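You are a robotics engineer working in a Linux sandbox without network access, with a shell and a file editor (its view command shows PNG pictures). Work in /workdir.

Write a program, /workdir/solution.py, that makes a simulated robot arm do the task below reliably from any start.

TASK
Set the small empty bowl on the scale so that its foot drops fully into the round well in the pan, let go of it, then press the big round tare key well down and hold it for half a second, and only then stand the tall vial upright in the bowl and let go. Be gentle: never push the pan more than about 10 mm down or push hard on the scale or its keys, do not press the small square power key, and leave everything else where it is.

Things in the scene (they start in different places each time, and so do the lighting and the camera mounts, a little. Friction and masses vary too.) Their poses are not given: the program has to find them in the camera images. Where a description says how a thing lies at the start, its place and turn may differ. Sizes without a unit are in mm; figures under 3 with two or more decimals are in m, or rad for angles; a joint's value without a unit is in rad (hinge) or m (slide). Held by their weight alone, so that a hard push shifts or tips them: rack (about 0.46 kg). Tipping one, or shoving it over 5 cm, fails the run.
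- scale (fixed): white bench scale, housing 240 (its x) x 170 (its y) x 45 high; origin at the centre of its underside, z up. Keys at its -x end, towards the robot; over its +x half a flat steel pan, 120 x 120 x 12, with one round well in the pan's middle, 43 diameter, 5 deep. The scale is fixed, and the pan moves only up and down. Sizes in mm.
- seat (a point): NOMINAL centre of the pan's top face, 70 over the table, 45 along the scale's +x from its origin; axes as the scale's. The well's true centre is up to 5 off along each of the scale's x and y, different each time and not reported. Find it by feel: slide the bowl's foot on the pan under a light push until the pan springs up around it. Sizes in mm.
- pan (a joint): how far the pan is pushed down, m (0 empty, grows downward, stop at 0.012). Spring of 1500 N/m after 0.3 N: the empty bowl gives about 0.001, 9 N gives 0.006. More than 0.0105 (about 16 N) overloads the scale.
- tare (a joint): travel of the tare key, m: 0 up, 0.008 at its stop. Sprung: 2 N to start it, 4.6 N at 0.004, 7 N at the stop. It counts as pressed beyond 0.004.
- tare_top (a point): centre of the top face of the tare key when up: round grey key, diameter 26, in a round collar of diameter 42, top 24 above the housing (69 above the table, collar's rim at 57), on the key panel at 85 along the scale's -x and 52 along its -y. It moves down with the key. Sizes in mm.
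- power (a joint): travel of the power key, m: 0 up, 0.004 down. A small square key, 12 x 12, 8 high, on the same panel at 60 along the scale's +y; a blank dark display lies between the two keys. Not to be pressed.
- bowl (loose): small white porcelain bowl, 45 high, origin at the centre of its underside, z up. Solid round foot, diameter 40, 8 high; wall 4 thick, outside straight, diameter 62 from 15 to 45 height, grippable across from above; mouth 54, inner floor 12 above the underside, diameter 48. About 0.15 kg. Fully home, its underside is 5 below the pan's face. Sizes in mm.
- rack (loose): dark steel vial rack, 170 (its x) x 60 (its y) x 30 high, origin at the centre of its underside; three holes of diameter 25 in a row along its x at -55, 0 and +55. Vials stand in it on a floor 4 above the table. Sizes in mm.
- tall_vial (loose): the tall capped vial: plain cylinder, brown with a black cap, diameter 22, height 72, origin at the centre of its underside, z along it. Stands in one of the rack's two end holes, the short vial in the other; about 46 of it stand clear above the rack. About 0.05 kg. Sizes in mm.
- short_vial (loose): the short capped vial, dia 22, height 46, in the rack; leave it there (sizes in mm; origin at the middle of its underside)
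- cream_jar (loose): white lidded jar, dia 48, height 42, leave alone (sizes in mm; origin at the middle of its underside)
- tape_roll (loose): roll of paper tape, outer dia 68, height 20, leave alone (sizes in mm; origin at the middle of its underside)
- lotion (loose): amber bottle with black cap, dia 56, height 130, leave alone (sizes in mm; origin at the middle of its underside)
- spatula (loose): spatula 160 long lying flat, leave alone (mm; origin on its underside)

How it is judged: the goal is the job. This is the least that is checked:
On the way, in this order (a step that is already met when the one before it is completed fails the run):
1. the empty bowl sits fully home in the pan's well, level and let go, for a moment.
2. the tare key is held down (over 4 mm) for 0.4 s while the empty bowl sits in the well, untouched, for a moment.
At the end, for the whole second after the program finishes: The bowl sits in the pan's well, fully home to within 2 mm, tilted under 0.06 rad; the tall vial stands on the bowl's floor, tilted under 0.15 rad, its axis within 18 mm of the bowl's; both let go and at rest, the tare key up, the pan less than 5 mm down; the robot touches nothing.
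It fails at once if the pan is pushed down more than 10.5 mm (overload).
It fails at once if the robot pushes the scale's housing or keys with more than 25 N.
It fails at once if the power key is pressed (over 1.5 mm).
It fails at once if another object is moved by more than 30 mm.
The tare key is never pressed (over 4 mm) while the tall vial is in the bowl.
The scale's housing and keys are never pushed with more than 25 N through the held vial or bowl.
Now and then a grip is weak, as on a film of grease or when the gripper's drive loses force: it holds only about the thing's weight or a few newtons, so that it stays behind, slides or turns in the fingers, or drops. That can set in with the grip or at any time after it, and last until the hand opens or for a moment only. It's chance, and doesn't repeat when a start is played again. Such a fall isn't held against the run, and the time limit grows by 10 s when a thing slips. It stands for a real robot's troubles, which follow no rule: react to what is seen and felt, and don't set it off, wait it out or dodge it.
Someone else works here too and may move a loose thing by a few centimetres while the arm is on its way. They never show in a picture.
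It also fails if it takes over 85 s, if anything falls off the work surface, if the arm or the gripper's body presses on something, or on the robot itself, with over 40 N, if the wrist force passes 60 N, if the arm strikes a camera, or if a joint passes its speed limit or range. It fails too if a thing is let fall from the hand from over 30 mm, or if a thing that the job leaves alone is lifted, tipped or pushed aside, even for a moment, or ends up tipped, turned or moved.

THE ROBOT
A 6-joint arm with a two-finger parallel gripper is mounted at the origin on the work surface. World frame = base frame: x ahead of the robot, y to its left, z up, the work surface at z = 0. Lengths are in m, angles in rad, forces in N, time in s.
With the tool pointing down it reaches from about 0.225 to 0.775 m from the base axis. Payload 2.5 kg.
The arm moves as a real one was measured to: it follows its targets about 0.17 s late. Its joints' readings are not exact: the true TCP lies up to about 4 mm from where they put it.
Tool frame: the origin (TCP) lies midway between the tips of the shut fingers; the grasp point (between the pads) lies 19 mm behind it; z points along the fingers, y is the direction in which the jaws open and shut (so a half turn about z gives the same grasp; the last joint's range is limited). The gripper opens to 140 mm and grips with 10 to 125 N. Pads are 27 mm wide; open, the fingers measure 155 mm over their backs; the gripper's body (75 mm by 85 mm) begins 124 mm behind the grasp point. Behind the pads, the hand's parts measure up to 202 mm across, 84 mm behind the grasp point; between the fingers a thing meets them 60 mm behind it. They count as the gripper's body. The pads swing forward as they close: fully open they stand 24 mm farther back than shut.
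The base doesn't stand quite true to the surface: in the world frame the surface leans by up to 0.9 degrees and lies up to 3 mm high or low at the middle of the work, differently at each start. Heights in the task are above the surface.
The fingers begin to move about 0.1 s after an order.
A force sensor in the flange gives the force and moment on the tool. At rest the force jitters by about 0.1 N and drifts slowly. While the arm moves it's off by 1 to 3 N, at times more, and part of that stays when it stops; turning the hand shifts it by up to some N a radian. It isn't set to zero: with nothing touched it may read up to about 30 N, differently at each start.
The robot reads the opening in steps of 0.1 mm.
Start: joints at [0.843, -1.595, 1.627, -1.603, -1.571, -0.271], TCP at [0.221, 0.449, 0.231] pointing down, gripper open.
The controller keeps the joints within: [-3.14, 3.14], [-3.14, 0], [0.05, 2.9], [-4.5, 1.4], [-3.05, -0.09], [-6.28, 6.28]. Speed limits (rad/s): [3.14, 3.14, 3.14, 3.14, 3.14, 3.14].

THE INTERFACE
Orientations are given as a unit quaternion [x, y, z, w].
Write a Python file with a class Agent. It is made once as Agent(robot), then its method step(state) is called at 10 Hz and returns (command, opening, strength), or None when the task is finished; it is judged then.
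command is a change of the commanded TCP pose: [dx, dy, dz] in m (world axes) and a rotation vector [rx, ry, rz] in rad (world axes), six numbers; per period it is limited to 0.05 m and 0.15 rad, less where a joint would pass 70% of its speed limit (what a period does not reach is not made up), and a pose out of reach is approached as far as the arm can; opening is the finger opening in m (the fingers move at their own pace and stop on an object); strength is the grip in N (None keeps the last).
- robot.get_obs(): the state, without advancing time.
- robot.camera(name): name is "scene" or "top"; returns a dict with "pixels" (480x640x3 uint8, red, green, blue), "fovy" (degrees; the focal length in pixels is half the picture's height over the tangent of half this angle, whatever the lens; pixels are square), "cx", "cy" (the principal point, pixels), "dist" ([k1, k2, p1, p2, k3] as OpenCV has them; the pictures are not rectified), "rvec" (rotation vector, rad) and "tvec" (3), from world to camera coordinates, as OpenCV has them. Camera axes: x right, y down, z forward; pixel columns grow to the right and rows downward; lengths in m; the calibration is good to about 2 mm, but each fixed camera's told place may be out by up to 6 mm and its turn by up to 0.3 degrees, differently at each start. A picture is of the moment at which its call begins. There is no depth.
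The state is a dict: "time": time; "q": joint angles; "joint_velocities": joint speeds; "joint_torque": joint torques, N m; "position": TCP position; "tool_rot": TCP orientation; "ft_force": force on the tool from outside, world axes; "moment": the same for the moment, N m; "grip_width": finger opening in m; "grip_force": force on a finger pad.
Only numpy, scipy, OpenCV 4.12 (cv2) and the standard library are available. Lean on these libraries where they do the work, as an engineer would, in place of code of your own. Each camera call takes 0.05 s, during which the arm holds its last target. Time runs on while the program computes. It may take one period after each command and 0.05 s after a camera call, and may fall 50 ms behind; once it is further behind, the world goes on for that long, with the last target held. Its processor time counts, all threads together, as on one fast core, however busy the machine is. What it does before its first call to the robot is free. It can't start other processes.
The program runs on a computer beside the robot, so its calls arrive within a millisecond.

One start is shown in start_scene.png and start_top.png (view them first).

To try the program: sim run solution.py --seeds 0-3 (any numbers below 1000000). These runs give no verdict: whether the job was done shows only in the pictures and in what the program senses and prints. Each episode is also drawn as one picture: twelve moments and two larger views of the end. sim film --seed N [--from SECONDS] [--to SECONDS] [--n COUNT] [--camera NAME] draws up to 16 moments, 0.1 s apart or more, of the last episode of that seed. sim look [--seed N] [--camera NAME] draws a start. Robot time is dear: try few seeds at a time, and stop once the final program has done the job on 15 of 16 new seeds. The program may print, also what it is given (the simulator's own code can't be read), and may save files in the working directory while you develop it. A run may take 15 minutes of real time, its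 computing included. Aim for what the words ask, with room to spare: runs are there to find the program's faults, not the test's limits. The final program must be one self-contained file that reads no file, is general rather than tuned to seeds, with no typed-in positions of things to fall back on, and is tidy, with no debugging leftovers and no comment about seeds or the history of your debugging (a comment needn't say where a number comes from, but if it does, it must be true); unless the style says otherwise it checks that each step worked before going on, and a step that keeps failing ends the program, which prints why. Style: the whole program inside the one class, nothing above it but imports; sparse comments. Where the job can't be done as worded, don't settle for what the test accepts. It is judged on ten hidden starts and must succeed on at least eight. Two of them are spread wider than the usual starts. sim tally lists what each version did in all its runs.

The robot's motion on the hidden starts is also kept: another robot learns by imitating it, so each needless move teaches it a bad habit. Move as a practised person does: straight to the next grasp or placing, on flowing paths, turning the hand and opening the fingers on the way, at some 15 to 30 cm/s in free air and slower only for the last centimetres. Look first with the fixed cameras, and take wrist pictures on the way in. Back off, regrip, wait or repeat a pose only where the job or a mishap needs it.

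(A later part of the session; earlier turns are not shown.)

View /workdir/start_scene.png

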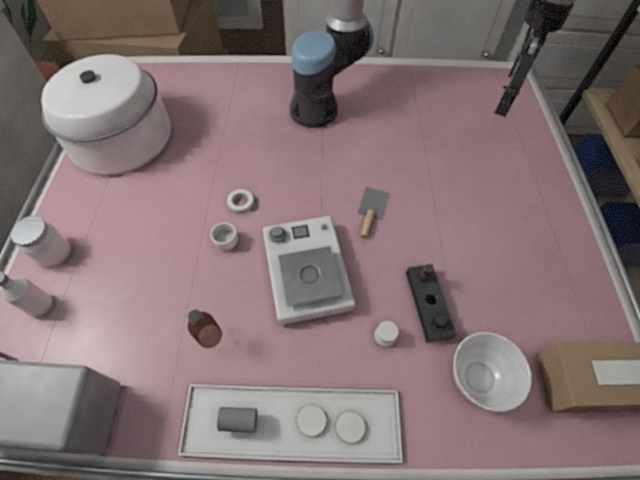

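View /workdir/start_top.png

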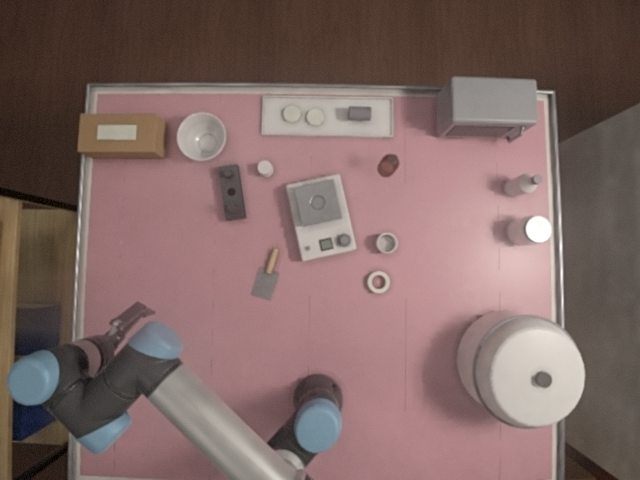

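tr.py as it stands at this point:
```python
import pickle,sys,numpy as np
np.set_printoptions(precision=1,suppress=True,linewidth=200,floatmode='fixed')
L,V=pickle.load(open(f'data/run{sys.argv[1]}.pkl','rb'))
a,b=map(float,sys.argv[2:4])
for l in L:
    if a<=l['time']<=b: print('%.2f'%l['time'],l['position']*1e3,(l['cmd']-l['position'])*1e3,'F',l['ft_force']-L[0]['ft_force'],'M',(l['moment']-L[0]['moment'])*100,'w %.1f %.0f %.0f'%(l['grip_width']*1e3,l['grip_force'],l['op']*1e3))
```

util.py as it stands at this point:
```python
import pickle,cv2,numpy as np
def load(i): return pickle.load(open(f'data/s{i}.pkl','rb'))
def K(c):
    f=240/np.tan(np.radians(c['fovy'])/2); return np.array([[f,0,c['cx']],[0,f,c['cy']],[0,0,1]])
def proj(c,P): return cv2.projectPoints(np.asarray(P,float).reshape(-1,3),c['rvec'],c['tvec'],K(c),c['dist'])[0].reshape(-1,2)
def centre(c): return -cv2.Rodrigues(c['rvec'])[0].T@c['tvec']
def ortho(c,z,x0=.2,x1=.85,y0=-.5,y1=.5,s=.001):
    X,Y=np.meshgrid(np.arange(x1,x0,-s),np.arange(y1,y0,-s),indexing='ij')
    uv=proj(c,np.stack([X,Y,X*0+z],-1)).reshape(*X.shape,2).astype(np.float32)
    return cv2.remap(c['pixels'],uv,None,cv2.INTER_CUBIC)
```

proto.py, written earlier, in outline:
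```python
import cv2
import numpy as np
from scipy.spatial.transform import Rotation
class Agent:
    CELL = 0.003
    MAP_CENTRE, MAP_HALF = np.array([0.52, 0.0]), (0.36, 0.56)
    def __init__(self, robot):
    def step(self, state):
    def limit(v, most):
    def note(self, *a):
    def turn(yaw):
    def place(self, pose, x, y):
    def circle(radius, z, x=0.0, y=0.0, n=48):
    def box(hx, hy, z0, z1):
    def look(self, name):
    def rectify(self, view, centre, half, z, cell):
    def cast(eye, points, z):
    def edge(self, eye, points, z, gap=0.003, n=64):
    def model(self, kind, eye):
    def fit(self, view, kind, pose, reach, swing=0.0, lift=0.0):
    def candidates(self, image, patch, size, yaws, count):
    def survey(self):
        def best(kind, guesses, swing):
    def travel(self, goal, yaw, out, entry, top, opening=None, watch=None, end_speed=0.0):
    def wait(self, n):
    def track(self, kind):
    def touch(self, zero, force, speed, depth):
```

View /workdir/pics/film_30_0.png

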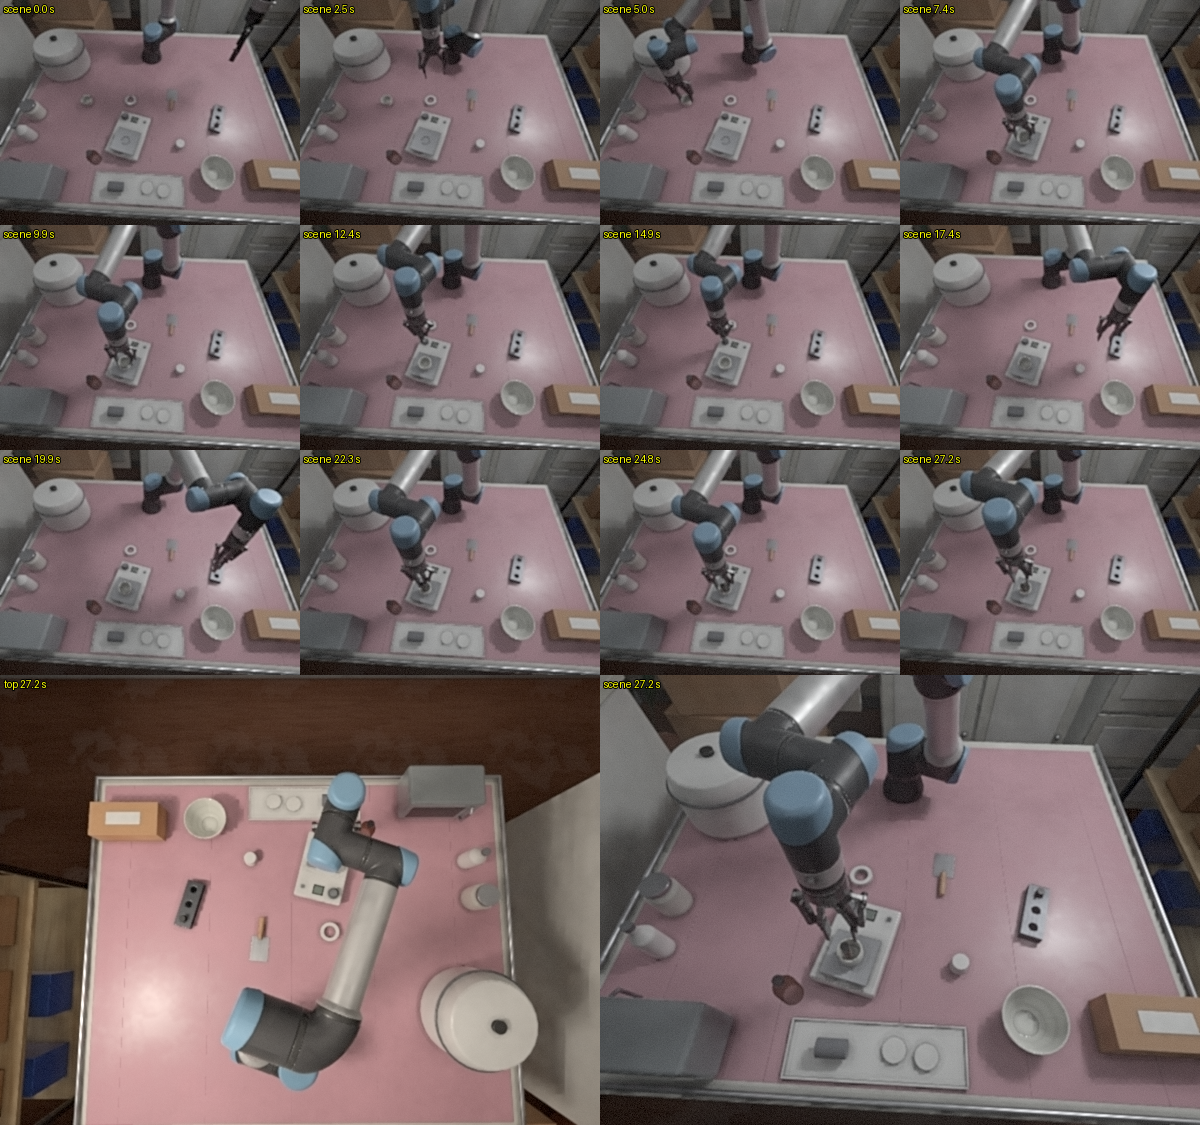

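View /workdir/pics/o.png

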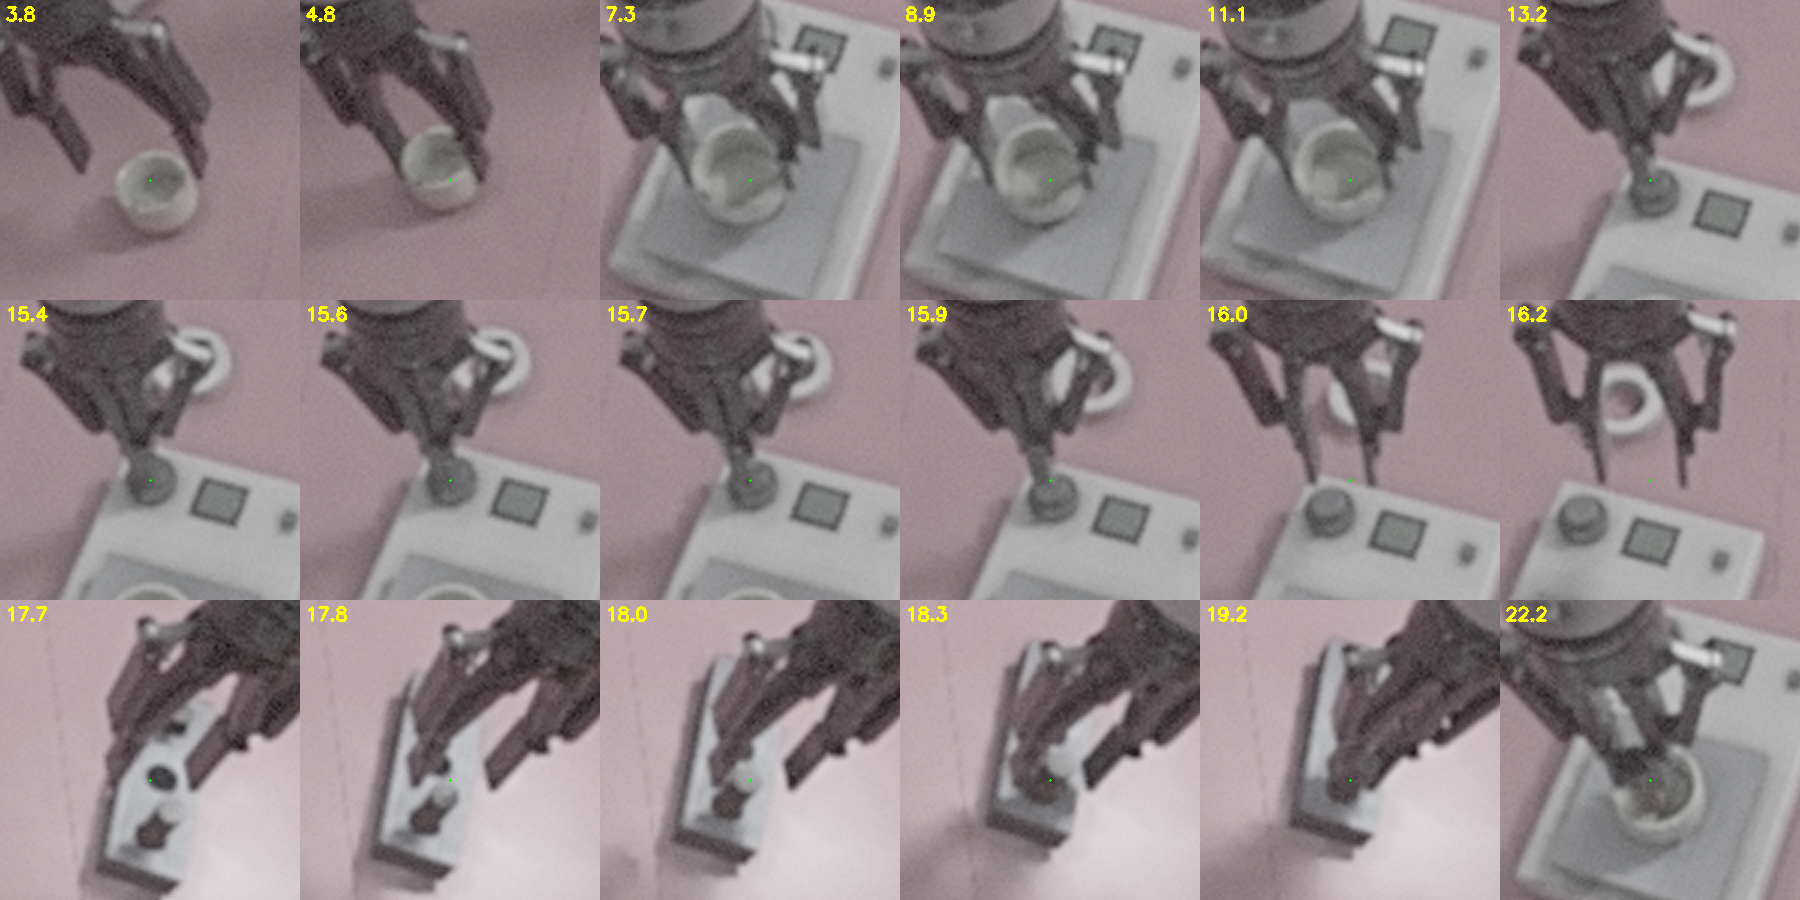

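```bash
cd /workdir; python3 tr.py 1 2.0 3.2; python3 tr.py 1 6.3 9.9; cat > t4.py <<'E'
from util import *
import proto
a=proto.Agent(None)
T=[]
for s,ts in ((0,(7.3,8.9,11.1,16.3)),(1,(5.1,7.2,9.3,14.5))):
    L,V=pickle.load(open(f'data/run{s}.pkl','rb'))
    for k,t in enumerate(ts):
        v=min(V,key=lambda v:abs(v['state']['time']-t)); p=v['state']['position']
        if k<3: c=p[:2]; lift=(p[2]-.018,.067,.062)[k]
        else: lift=.064
        w,sc=a.fit(v,'bowl',np.r_[c,0],.012,lift=lift); print(v['state']['time'],w[:2]*1e3,(w[:2]-c)*1e3,sc)
        o=ortho(v,lift+.045,c[0]-.05,c[0]+.05,c[1]-.05,c[1]+.05,.00025)[:400,:400].astype(float)
        o=np.clip((o-o[100:300,100:300].mean())*2.5+128,0,255).astype(np.uint8).copy()
        px=lambda q:tuple(int(round(k)) for k in ((c+.05-q)/.00025)[::-1])
        for q in a.circle(.029,0,w[0],w[1],24): cv2.circle(o,px(q[:2]),1,(255,0,0),-1)
        T.append(o)
cv2.imwrite('pics/o.png',np.vstack([np.hstack(T[i*4:i*4+4]) for i in range(2)])[...,::-1])
E
python3 t4.py
```

View /workdir/pics/o.png

```text
2.07 [437.8 348.0  20.2] [ 0.2  0.1 -5.2] F [-4.2 -0.2 -0.9] M [ 1.8  3.7 -5.1] w 92.0 0 40
2.17 [437.9 348.1  16.6] [ 0.1  0.1 -1.6] F [-3.8  0.2 -0.9] M [ 3.2  2.1 -4.4] w 69.6 0 40
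2.27 [438.5 348.4  16.2] [-0.5 -0.3 -1.2] F [-7.0 -1.7 16.1] M [-46.2 126.4  -1.2] w 59.0 42 40
2.37 [438.6 348.5  16.2] [-0.6 -0.3 -1.2] F [-6.9 -1.7 16.3] M [-52.6 124.6  -3.4] w 59.0 42 40
2.47 [438.7 348.5  16.2] [-0.7 -0.3 -1.2] F [-7.4 -1.7 17.0] M [-59.9 128.0  -5.3] w 59.1 42 40
2.57 [438.7 348.5  16.2] [-0.7 -0.3 -1.2] F [-7.7 -1.3 16.9] M [-57.5 130.0  -3.6] w 59.1 42 40
2.67 [438.7 348.5  16.2] [-0.7 -0.4 -1.2] F [-7.5 -1.5 17.1] M [-59.0 130.9  -4.2] w 59.1 42 40
2.77 [438.7 348.5  16.2] [-0.7 -0.4  5.8] F [-7.5 -1.5 17.3] M [-59.2 132.0  -2.8] w 59.1 42 40
2.92 [438.5 348.4  16.4] [-0.5 -0.3 31.8] F [-3.4  0.6 -0.7] M [ 11.4 -10.1  -3.4] w 59.0 41 40
3.02 [437.6 347.9  20.7] [ 0.4  0.2 52.0] F [-3.5  0.1 -4.1] M [ 0.9  4.3 -4.8] w 59.0 40 40
3.12 [437.9 348.1  37.1] [ 3.1 -3.0 62.5] F [-2.5 -0.2 -2.6] M [ 3.9  1.7 -3.4] w 59.0 40 40
6.37 [652.0 120.6  87.3] [ 0.1  0.0 -2.9] F [-4.6 -0.1 -1.7] M [ 4.0  2.9 -4.3] w 59.0 40 40
6.47 [652.0 120.7  86.1] [ 0.1 -0.0 -2.9] F [-4.0  0.4 -1.5] M [ 2.8  2.4 -2.1] w 59.0 40 40
6.57 [652.0 120.6  84.9] [ 0.1  0.0 -2.9] F [-3.3  0.6 -1.3] M [ 3.7 -0.1 -2.7] w 59.0 40 40
6.67 [652.0 120.6  83.8] [ 0.1  0.0 -3.0] F [-3.8  0.1  1.0] M [ 4.7 10.0 -2.0] w 59.0 41 40
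6.77 [652.1 120.6  82.7] [ 0.0 -0.0 -1.9] F [-4.0 -0.2  2.2] M [ 3.3 21.8 -4.3] w 59.0 41 40
6.87 [652.1 120.7  81.7] [-0.0 -0.0 -0.9] F [-4.0  0.5  2.9] M [ 2.6 36.0 -2.8] w 59.0 41 40
6.97 [652.1 120.6  81.3] [-0.0  0.0 -0.5] F [-4.1  0.3  4.0] M [ 0.6 44.7 -1.9] w 59.0 41 40
7.07 [652.2 120.6  81.1] [-0.1  0.0 -0.3] F [-3.9  0.4  3.7] M [ 3.8 42.2 -3.3] w 59.0 41 40
7.17 [652.2 120.6  81.1] [ 0.4  0.0 -0.3] F [-4.1 -0.0  3.8] M [ 3.0 43.4 -3.6] w 59.0 41 40
7.32 [652.2 120.7  81.1] [ 0.8  0.0 -0.3] F [-4.2 -0.0  4.4] M [ 2.0 43.6 -3.5] w 59.0 41 40
7.42 [652.5 120.7  81.1] [ 1.0  0.0 -0.3] F [-4.7 -0.1  3.7] M [ 3.1 43.4 -4.5] w 59.0 41 40
7.52 [652.9 120.7  81.1] [ 1.1  0.0 -0.3] F [-4.9  0.2  4.2] M [ 2.7 45.0 -3.6] w 59.0 41 40
7.62 [653.3 120.7  81.1] [ 1.1  0.0 -0.3] F [-5.1  0.6  3.5] M [ 1.8 46.1 -4.2] w 59.0 41 40
7.72 [653.8 120.7  81.1] [ 1.2  0.0 -0.3] F [-4.5  0.2  4.2] M [ 1.9 45.9 -4.4] w 59.0 41 40
7.82 [654.3 120.7  81.1] [ 1.2  0.1 -0.3] F [-4.7 -0.0  4.4] M [-2.2 45.3 -5.0] w 59.0 41 40
7.92 [654.7 120.8  81.1] [ 1.2  0.1 -0.3] F [-4.9 -0.2  3.7] M [-1.9 45.8 -6.5] w 59.0 41 40
8.02 [655.2 120.8  81.1] [ 1.2  0.1 -0.3] F [-4.4 -0.3  4.2] M [-3.8 45.7 -5.6] w 59.0 41 40
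8.12 [655.7 120.8  81.0] [ 1.2  0.1 -0.2] F [-3.0  0.3 -0.1] M [ 19.1 -27.2  -3.7] w 59.0 40 40
8.22 [656.0 120.8  80.7] [0.9 0.0 0.1] F [-3.5  0.4 -1.4] M [ 3.5  0.4 -2.8] w 59.0 40 40
8.32 [656.4 120.8  80.6] [0.4 0.0 0.2] F [-4.0 -0.2 -1.0] M [ 3.0 -0.6 -3.6] w 59.0 40 40
8.42 [656.6 120.9  80.6] [0.2 0.0 0.2] F [-3.8 -0.2 -0.7] M [ 3.3  0.9 -3.1] w 59.0 40 40
8.52 [656.7 120.9  80.6] [ 0.2 -0.0 -1.0] F [-4.2 -0.1 -0.6] M [ 3.5  1.4 -1.9] w 59.0 40 40
8.62 [656.7 120.9  80.5] [ 0.1 -0.0 -2.1] F [-4.1 -0.0 -0.8] M [ 1.9  0.9 -3.0] w 59.0 40 40
8.72 [656.8 120.9  79.9] [ 0.1 -0.0 -2.7] F [-4.1  0.0 -1.1] M [ 2.2  1.8 -2.4] w 59.0 40 40
8.82 [656.8 120.9  78.9] [ 0.1 -0.0 -2.9] F [-4.4 -0.3  0.6] M [ 3.0  9.5 -4.1] w 59.0 41 40
8.92 [656.8 120.9  77.9] [ 0.0 -0.0 -1.9] F [-5.1  0.2  1.7] M [ 4.0 19.3 -3.2] w 59.0 41 40
9.02 [656.9 120.9  76.9] [-0.0 -0.0 -0.9] F [-4.7 -0.1  2.5] M [ 5.0 27.0 -3.6] w 59.0 41 40
9.12 [656.9 120.9  76.5] [-0.1 -0.0 -0.5] F [-4.7 -0.4  3.5] M [ 4.6 30.9 -3.6] w 59.0 41 40
9.22 [656.9 120.9  76.4] [-0.1 -0.0 -0.4] F [-4.6 -0.3  3.8] M [ 5.4 32.0 -3.1] w 59.0 41 40
9.32 [657.0 120.9  76.3] [-0.1 -0.0 -0.3] F [-4.9 -0.0  3.6] M [ 5.6 32.5 -2.3] w 59.0 41 85
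9.47 [657.0 120.9  76.3] [-0.1 -0.0 -0.3] F [-4.5 -0.1  3.9] M [ 3.1 30.9 -2.9] w 59.0 41 85
9.57 [656.8 120.9  76.0] [-0.0  0.0 -0.0] F [-3.7 -0.2  0.9] M [ 2.6  0.5 -3.3] w 81.4 0 85
9.67 [656.8 120.9  76.0] [-0.0  0.0 -0.0] F [-3.7  0.3  0.6] M [ 2.7  1.2 -4.9] w 85.0 0 85
9.77 [656.8 120.9  76.0] [-0.0  0.0  7.0] F [-3.5  0.1  0.9] M [ 4.6  1.3 -3.1] w 85.0 0 85
9.87 [656.7 120.9  76.5] [ 0.1 -0.0 20.5] F [-3.6 -0.2 -0.3] M [ 3.9  2.5 -4.5] w 85.0 0 85
7.3083 [ 670.42418225 -101.72924069] [-1.125 -2.625] 0.14361373
8.8583 [ 666.47305754 -102.68970417] [ 0.     -5.0625] 0.14984888
11.1083 [670.29365498 -99.13905058] [-0.75  -4.875] 0.23860541
16.3083 [669.91865498 -99.13905058] [-1.125 -4.875] 0.4692442
5.1167 [653.28227964 121.26061947] [ 2.25   -1.3125] 0.2976607
7.1667 [654.97870325 115.95879322] [ 2.8125 -4.6875] 0.22893527
9.3167 [660.13943951 117.87467771] [ 3.1875 -3.    ] 0.24669218
14.5167 [660.13943951 117.87467771] [ 3.1875 -3.    ] 0.3551396
```

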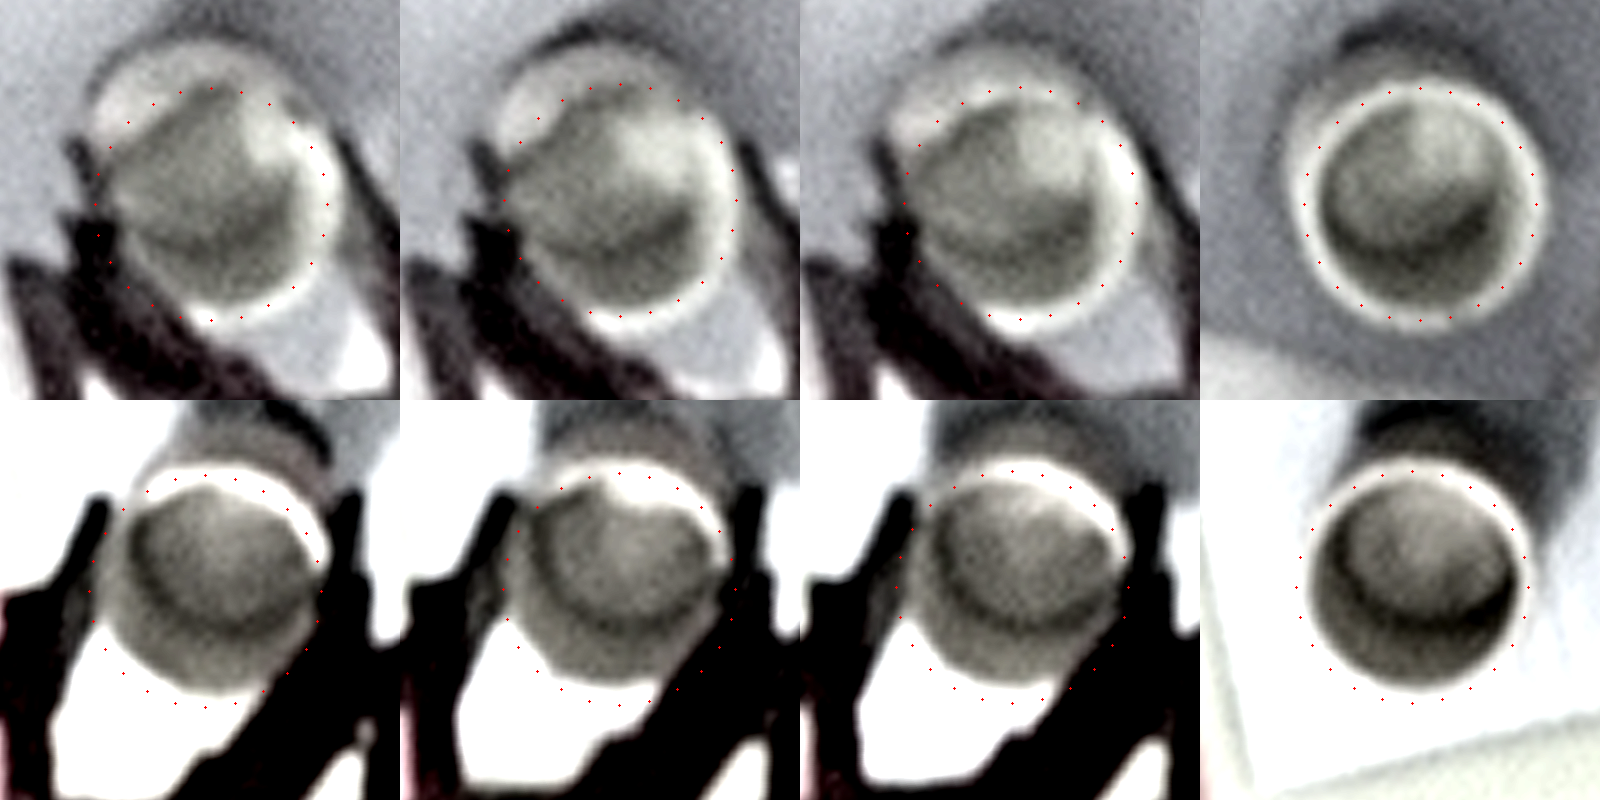

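```bash
cd /workdir; cat > t5.py <<'E'
from util import *
import proto
from scipy.spatial.transform import Rotation as Ro
a=proto.Agent(None)
def solids(w):
    back=.024*(w/.14)**2.4; h=w/2; out=[]
    for s in (-1,1):
        out.append([[x,s*y,-back-z] for x in(-.0135,.0135) for y in (h,h+.0075) for z in (0,.065)])
        out.append([[x,s*y,-z] for x in(-.019,.019) for y,z in ((h,back+.065),(h+.028,back+.05),(h+.031,back+.079),(.065,.16),(.01,.145))])
    out.append(np.vstack([a.circle(.045,-.143,n=12),a.circle(.05,-.38,n=12)]))
    return [np.array(o) for o in out]
T=[]
for s,ts in ((0,(2.0,3.5,3.8,8.9,15.4,17.2,17.5,17.8)),(1,(0,1.1,1.6,7.2,14.5,15.3,15.6))):
    L,V=pickle.load(open(f'data/run{s}.pkl','rb')); V=[v for v in V if v['name']=='scene']
    for k,t in enumerate(ts):
        v=min(V,key=lambda v:abs(v['state']['time']-t)); st=v['state']; p=st['position']
        u=proj(v,p)[0]
        im=cv2.warpAffine(v['pixels'],np.array([[3,0,180-3*u[0]],[0,3,290-3*u[1]]]),(360,360),flags=cv2.INTER_CUBIC)
        im=(255*(im/255)**.7).astype(np.uint8)
        for so in solids(st['grip_width']):
            q=(proj(v,Ro.from_quat(st['tool_rot']).apply(so)+p)-u)*3+[180,290]
            cv2.polylines(im,[cv2.convexHull(q.round().astype(np.int32))],True,(0,255,0),1)
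        T.append(im)
cv2.imwrite('pics/o.png',np.vstack([np.hstack(T[i*5:i*5+5]) for i in range(3)])[...,::-1])
E
python3 t5.py
```

View /workdir/pics/o.png

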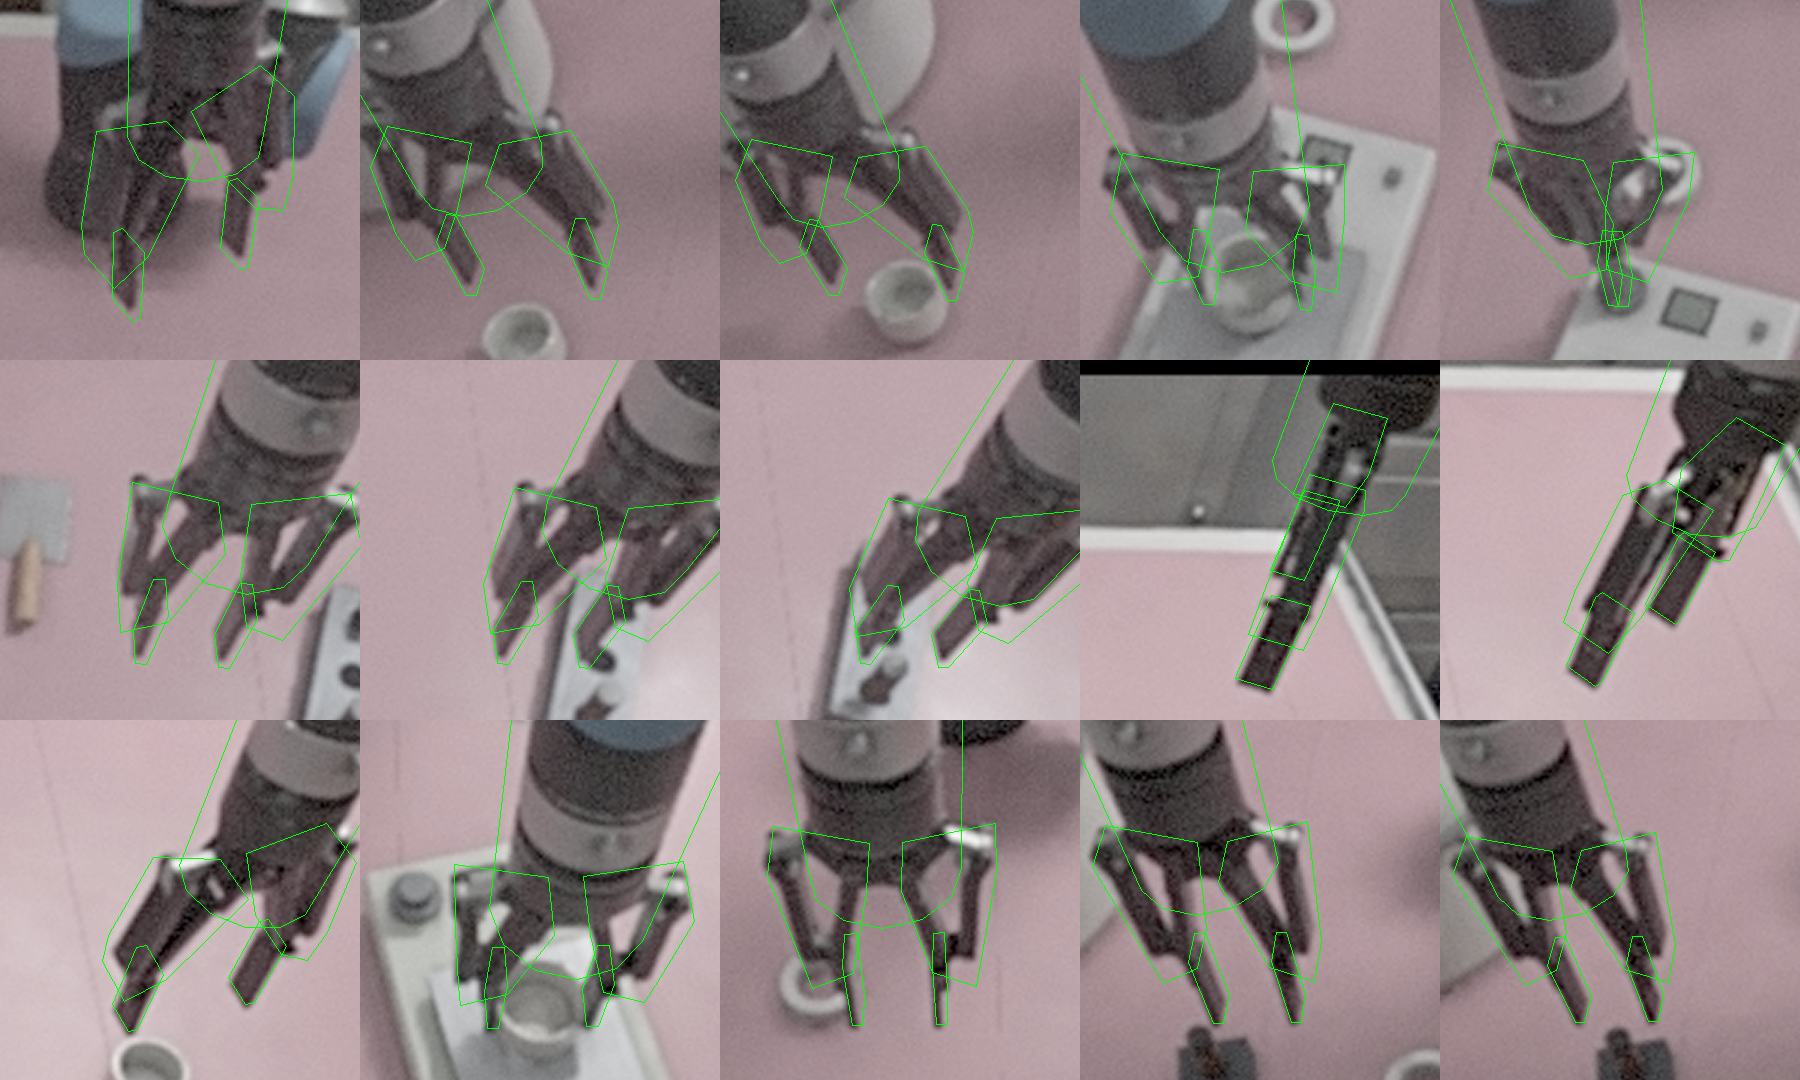

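```bash
cd /workdir; cat > t6.py <<'E'
from util import *
import proto
from scipy.spatial.transform import Rotation as Ro
np.set_printoptions(precision=1,suppress=True,linewidth=200,floatmode='fixed')
class A(proto.Agent):
    def model(s,kind,eye):
        if kind!='pads': return super().model(kind,eye)
        st=s.st; w=st['grip_width']; back=.024*(w/.14)**2.4; R=Ro.from_quat(st['tool_rot']); I=[];O=[]
        for sd in (-1,1):
            pad=R.apply(s.box(.0135,.00375,-back-.06,-back)+[0,sd*(w/2+.00375),0])
            i,o=s.edge(eye,pad,0,.003,48)
            root=s.cast(eye,pad[::2].mean(0,keepdims=True),0); tip=s.cast(eye,pad[1::2].mean(0,keepdims=True),0)
            k=((i-root)@(tip-root)[0])/np.sum((tip-root)**2)>.35
            I.append(i[k]);O.append(o[k])
        return 0,[('light',np.vstack(O),np.vstack(I),.6)]
a=A(None)
for s in (0,1):
    L,V=pickle.load(open(f'data/run{s}.pkl','rb')); V=[v for v in V if v['name']=='scene']
    for v in V:
        a.st=st=v['state']; p=st['position']
        w,sc=a.fit(v,'pads',np.r_[p[:2],0],.012,lift=p[2]); print('%.1f'%st['time'],p*1e3,'%.0f'%(st['grip_width']*1e3),(w[:2]-p[:2])*1e3,'%.2f'%sc)
E
python3 t6.py
```

```text
0.1 [220.5 448.7 231.2] 140 [-12.0   6.7] 0.62
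0.2 [220.5 448.7 231.2] 140 [-11.8   6.8] 0.65
0.4 [220.7 448.2 231.2] 140 [-12.4   6.9] 0.62
0.5 [222.5 441.5 231.1] 105 [-13.1   9.9] 0.64
0.7 [228.2 420.0 231.0] 92 [-12.6   7.1] 0.78
0.8 [237.5 384.0 230.2] 92 [-13.1   5.3] 0.84
1.0 [247.6 343.9 228.4] 92 [-12.6   4.7] 0.62
1.1 [257.8 303.3 225.9] 92 [-13.3   0.9] 0.60
1.3 [267.8 262.6 222.7] 92 [-13.7   1.3] 0.68
1.4 [278.1 222.1 219.0] 92 [-13.5   1.1] 0.77
1.6 [288.3 181.6 214.8] 92 [-13.1   0.0] 0.77
1.7 [298.5 141.3 210.3] 92 [-13.5  -0.9] 0.74
1.9 [308.1 100.7 205.2] 92 [-13.3  -1.9] 0.69
2.0 [318.1  60.5 199.8] 92 [-13.1  -2.8] 0.60
2.2 [327.9  20.1 193.9] 92 [-12.6  -4.1] 0.49
2.3 [337.7 -20.1 187.6] 92 [-11.6  -4.7] 0.46
2.5 [347.7 -60.0 180.8] 92 [-11.6  -4.9] 0.51
2.6 [ 357.5 -100.1  173.5] 92 [-10.9  -5.3] 0.57
2.8 [ 367.3 -140.0  165.4] 92 [-10.1  -4.9] 0.60
2.9 [ 377.1 -179.7  156.5] 92 [-10.7  -5.6] 0.59
3.1 [ 386.9 -219.2  146.6] 92 [-12.0  -6.4] 0.60
3.2 [ 396.5 -258.6  135.3] 92 [-12.8  -6.9] 0.61
3.4 [ 406.1 -297.3  121.7] 92 [-12.2  -6.9] 0.62
3.5 [ 414.9 -333.6  104.1] 92 [-12.6  -7.1] 0.63
3.7 [ 421.0 -358.7   80.1] 92 [-12.9  -7.3] 0.63
3.8 [ 422.6 -365.8   53.1] 92 [-12.0  -6.6] 0.66
4.8 [ 423.1 -367.2   16.6] 60 [-13.1  -7.7] 0.46
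7.3 [671.5 -99.1  99.8] 60 [-9.4 -8.4] 0.52
8.9 [666.5 -97.6  87.0] 60 [-9.4 -7.9] 0.52
11.1 [671.0 -94.3  81.2] 60 [-9.8 -8.4] 0.49
13.2 [ 533.4 -121.5   82.2] 0 [-12.9  -5.1] 0.29
15.4 [ 533.5 -121.5   63.2] 0 [-17.6 -10.3] 0.29
15.6 [ 533.4 -121.4   63.7] 0 [-17.6  -8.4] 0.27
15.7 [ 533.3 -121.5   70.2] 0 [-15.2  -4.7] 0.27
15.9 [ 533.5 -119.4   91.1] 0 [-15.8  -8.6] 0.33
16.0 [534.8 -99.2 117.2] 35 [-10.1  -6.2] 0.63
16.2 [535.8 -63.6 132.9] 50 [-9.6 -5.4] 0.59
16.3 [537.0 -23.3 141.7] 50 [-7.3 -4.7] 0.60
16.5 [538.2  18.2 147.0] 50 [-7.1 -4.3] 0.65
16.6 [539.4  59.9 150.2] 50 [-6.7 -3.6] 0.68
16.8 [540.7 101.8 151.9] 50 [-7.5 -3.2] 0.64
16.9 [541.8 143.7 152.2] 50 [-7.3 -2.4] 0.69
17.1 [543.0 185.6 151.2] 50 [-7.7 -1.5] 0.74
17.2 [544.1 227.0 148.8] 50 [-7.7 -0.8] 0.74
17.4 [545.2 268.7 144.7] 50 [-7.1 -0.4] 0.68
17.5 [546.6 310.3 137.9] 50 [-7.7  1.1] 0.68
17.7 [547.8 349.7 126.5] 50 [-6.4  1.1] 0.78
17.8 [548.0 376.2 106.5] 50 [-6.4  1.9] 0.69
18.0 [547.8 384.0  81.5] 50 [-7.3  2.4] 0.74
18.3 [545.2 386.4  49.6] 50 [-6.8  2.4] 0.59
19.2 [545.4 386.5  48.2] 21 [-5.4  1.5] 0.38
22.2 [676.7 -99.1 135.2] 21 [-8.4 -7.9] 0.28
25.9 [676.8 -99.2 191.6] 50 [-7.9 -7.1] 0.61
0.1 [220.5 448.7 231.2] 140 [ 4.9 -0.7] 0.64
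0.2 [220.5 448.7 231.2] 140 [2.8 0.7] 0.64
0.4 [221.1 448.5 231.2] 140 [ 4.9 -0.6] 0.64
0.5 [227.2 445.8 230.8] 105 [ 3.0 -0.2] 0.59
0.7 [247.1 436.9 227.7] 92 [3.8 0.2] 0.81
0.8 [279.7 422.1 218.3] 92 [ 0.0 -1.7] 0.72
1.0 [314.5 406.0 203.7] 92 [ 3.6 -1.7] 0.48
1.1 [348.1 390.4 184.9] 92 [ 2.8 -0.6] 0.82
1.3 [379.8 375.5 161.9] 92 [ 2.3 -0.9] 0.82
1.4 [408.0 362.5 134.1] 92 [ 2.4 -1.1] 0.83
1.6 [428.2 352.8 101.6] 92 [ 1.7 -0.8] 0.83
1.7 [436.2 348.8  69.6] 92 [ 0.2 -0.2] 0.81
2.8 [438.7 348.5  16.2] 59 [-10.5   9.0] 0.64
5.1 [651.0 122.6  99.9] 59 [ 1.3 -2.1] 0.72
7.2 [652.2 120.6  81.1] 59 [ 1.3 -2.1] 0.71
9.3 [657.0 120.9  76.3] 59 [ 1.3 -2.1] 0.72
11.4 [543.8  44.1  82.2] 0 [ 0.9 -4.5] 0.32
13.6 [543.8  44.1  63.1] 0 [ 4.3 -5.6] 0.24
13.8 [543.8  44.0  63.6] 0 [ 5.1 -5.4] 0.25
13.9 [543.7  43.6  70.1] 0 [10.3 -6.0] 0.26
14.1 [542.9  41.6  91.4] 0 [ 2.2 -4.5] 0.35
14.2 [534.5  24.8 119.1] 35 [ 2.6 -2.6] 0.81
14.4 [518.1  -6.0 136.2] 50 [ 2.8 -3.0] 0.81
14.5 [499.1 -41.3 145.4] 50 [ 2.4 -3.0] 0.72
14.7 [479.2 -78.1 150.2] 50 [ 1.5 -3.2] 0.64
14.8 [ 459.6 -114.8  152.0] 50 [ 1.5 -2.8] 0.65
15.0 [ 439.7 -151.5  151.4] 50 [ 0.4 -3.0] 0.71
15.1 [ 419.5 -188.4  148.3] 50 [ 0.0 -2.8] 0.76
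15.3 [ 399.9 -224.9  141.9] 50 [ 0.2 -2.6] 0.80
15.4 [ 381.4 -259.7  130.0] 50 [-0.2 -2.6] 0.82
15.6 [ 368.8 -283.1  109.3] 50 [-0.2 -2.4] 0.83
15.7 [ 364.7 -289.6   83.8] 50 [-1.9 -3.2] 0.81
16.1 [ 362.9 -290.6   50.0] 50 [-7.9 -6.2] 0.70
16.9 [ 363.0 -290.8   48.2] 21 [-17.6 -10.9] 0.64
20.0 [656.1 122.5 135.2] 21 [-0.2 -1.5] 0.56
23.4 [656.3 122.5 194.0] 50 [ 1.5 -3.0] 0.87
```

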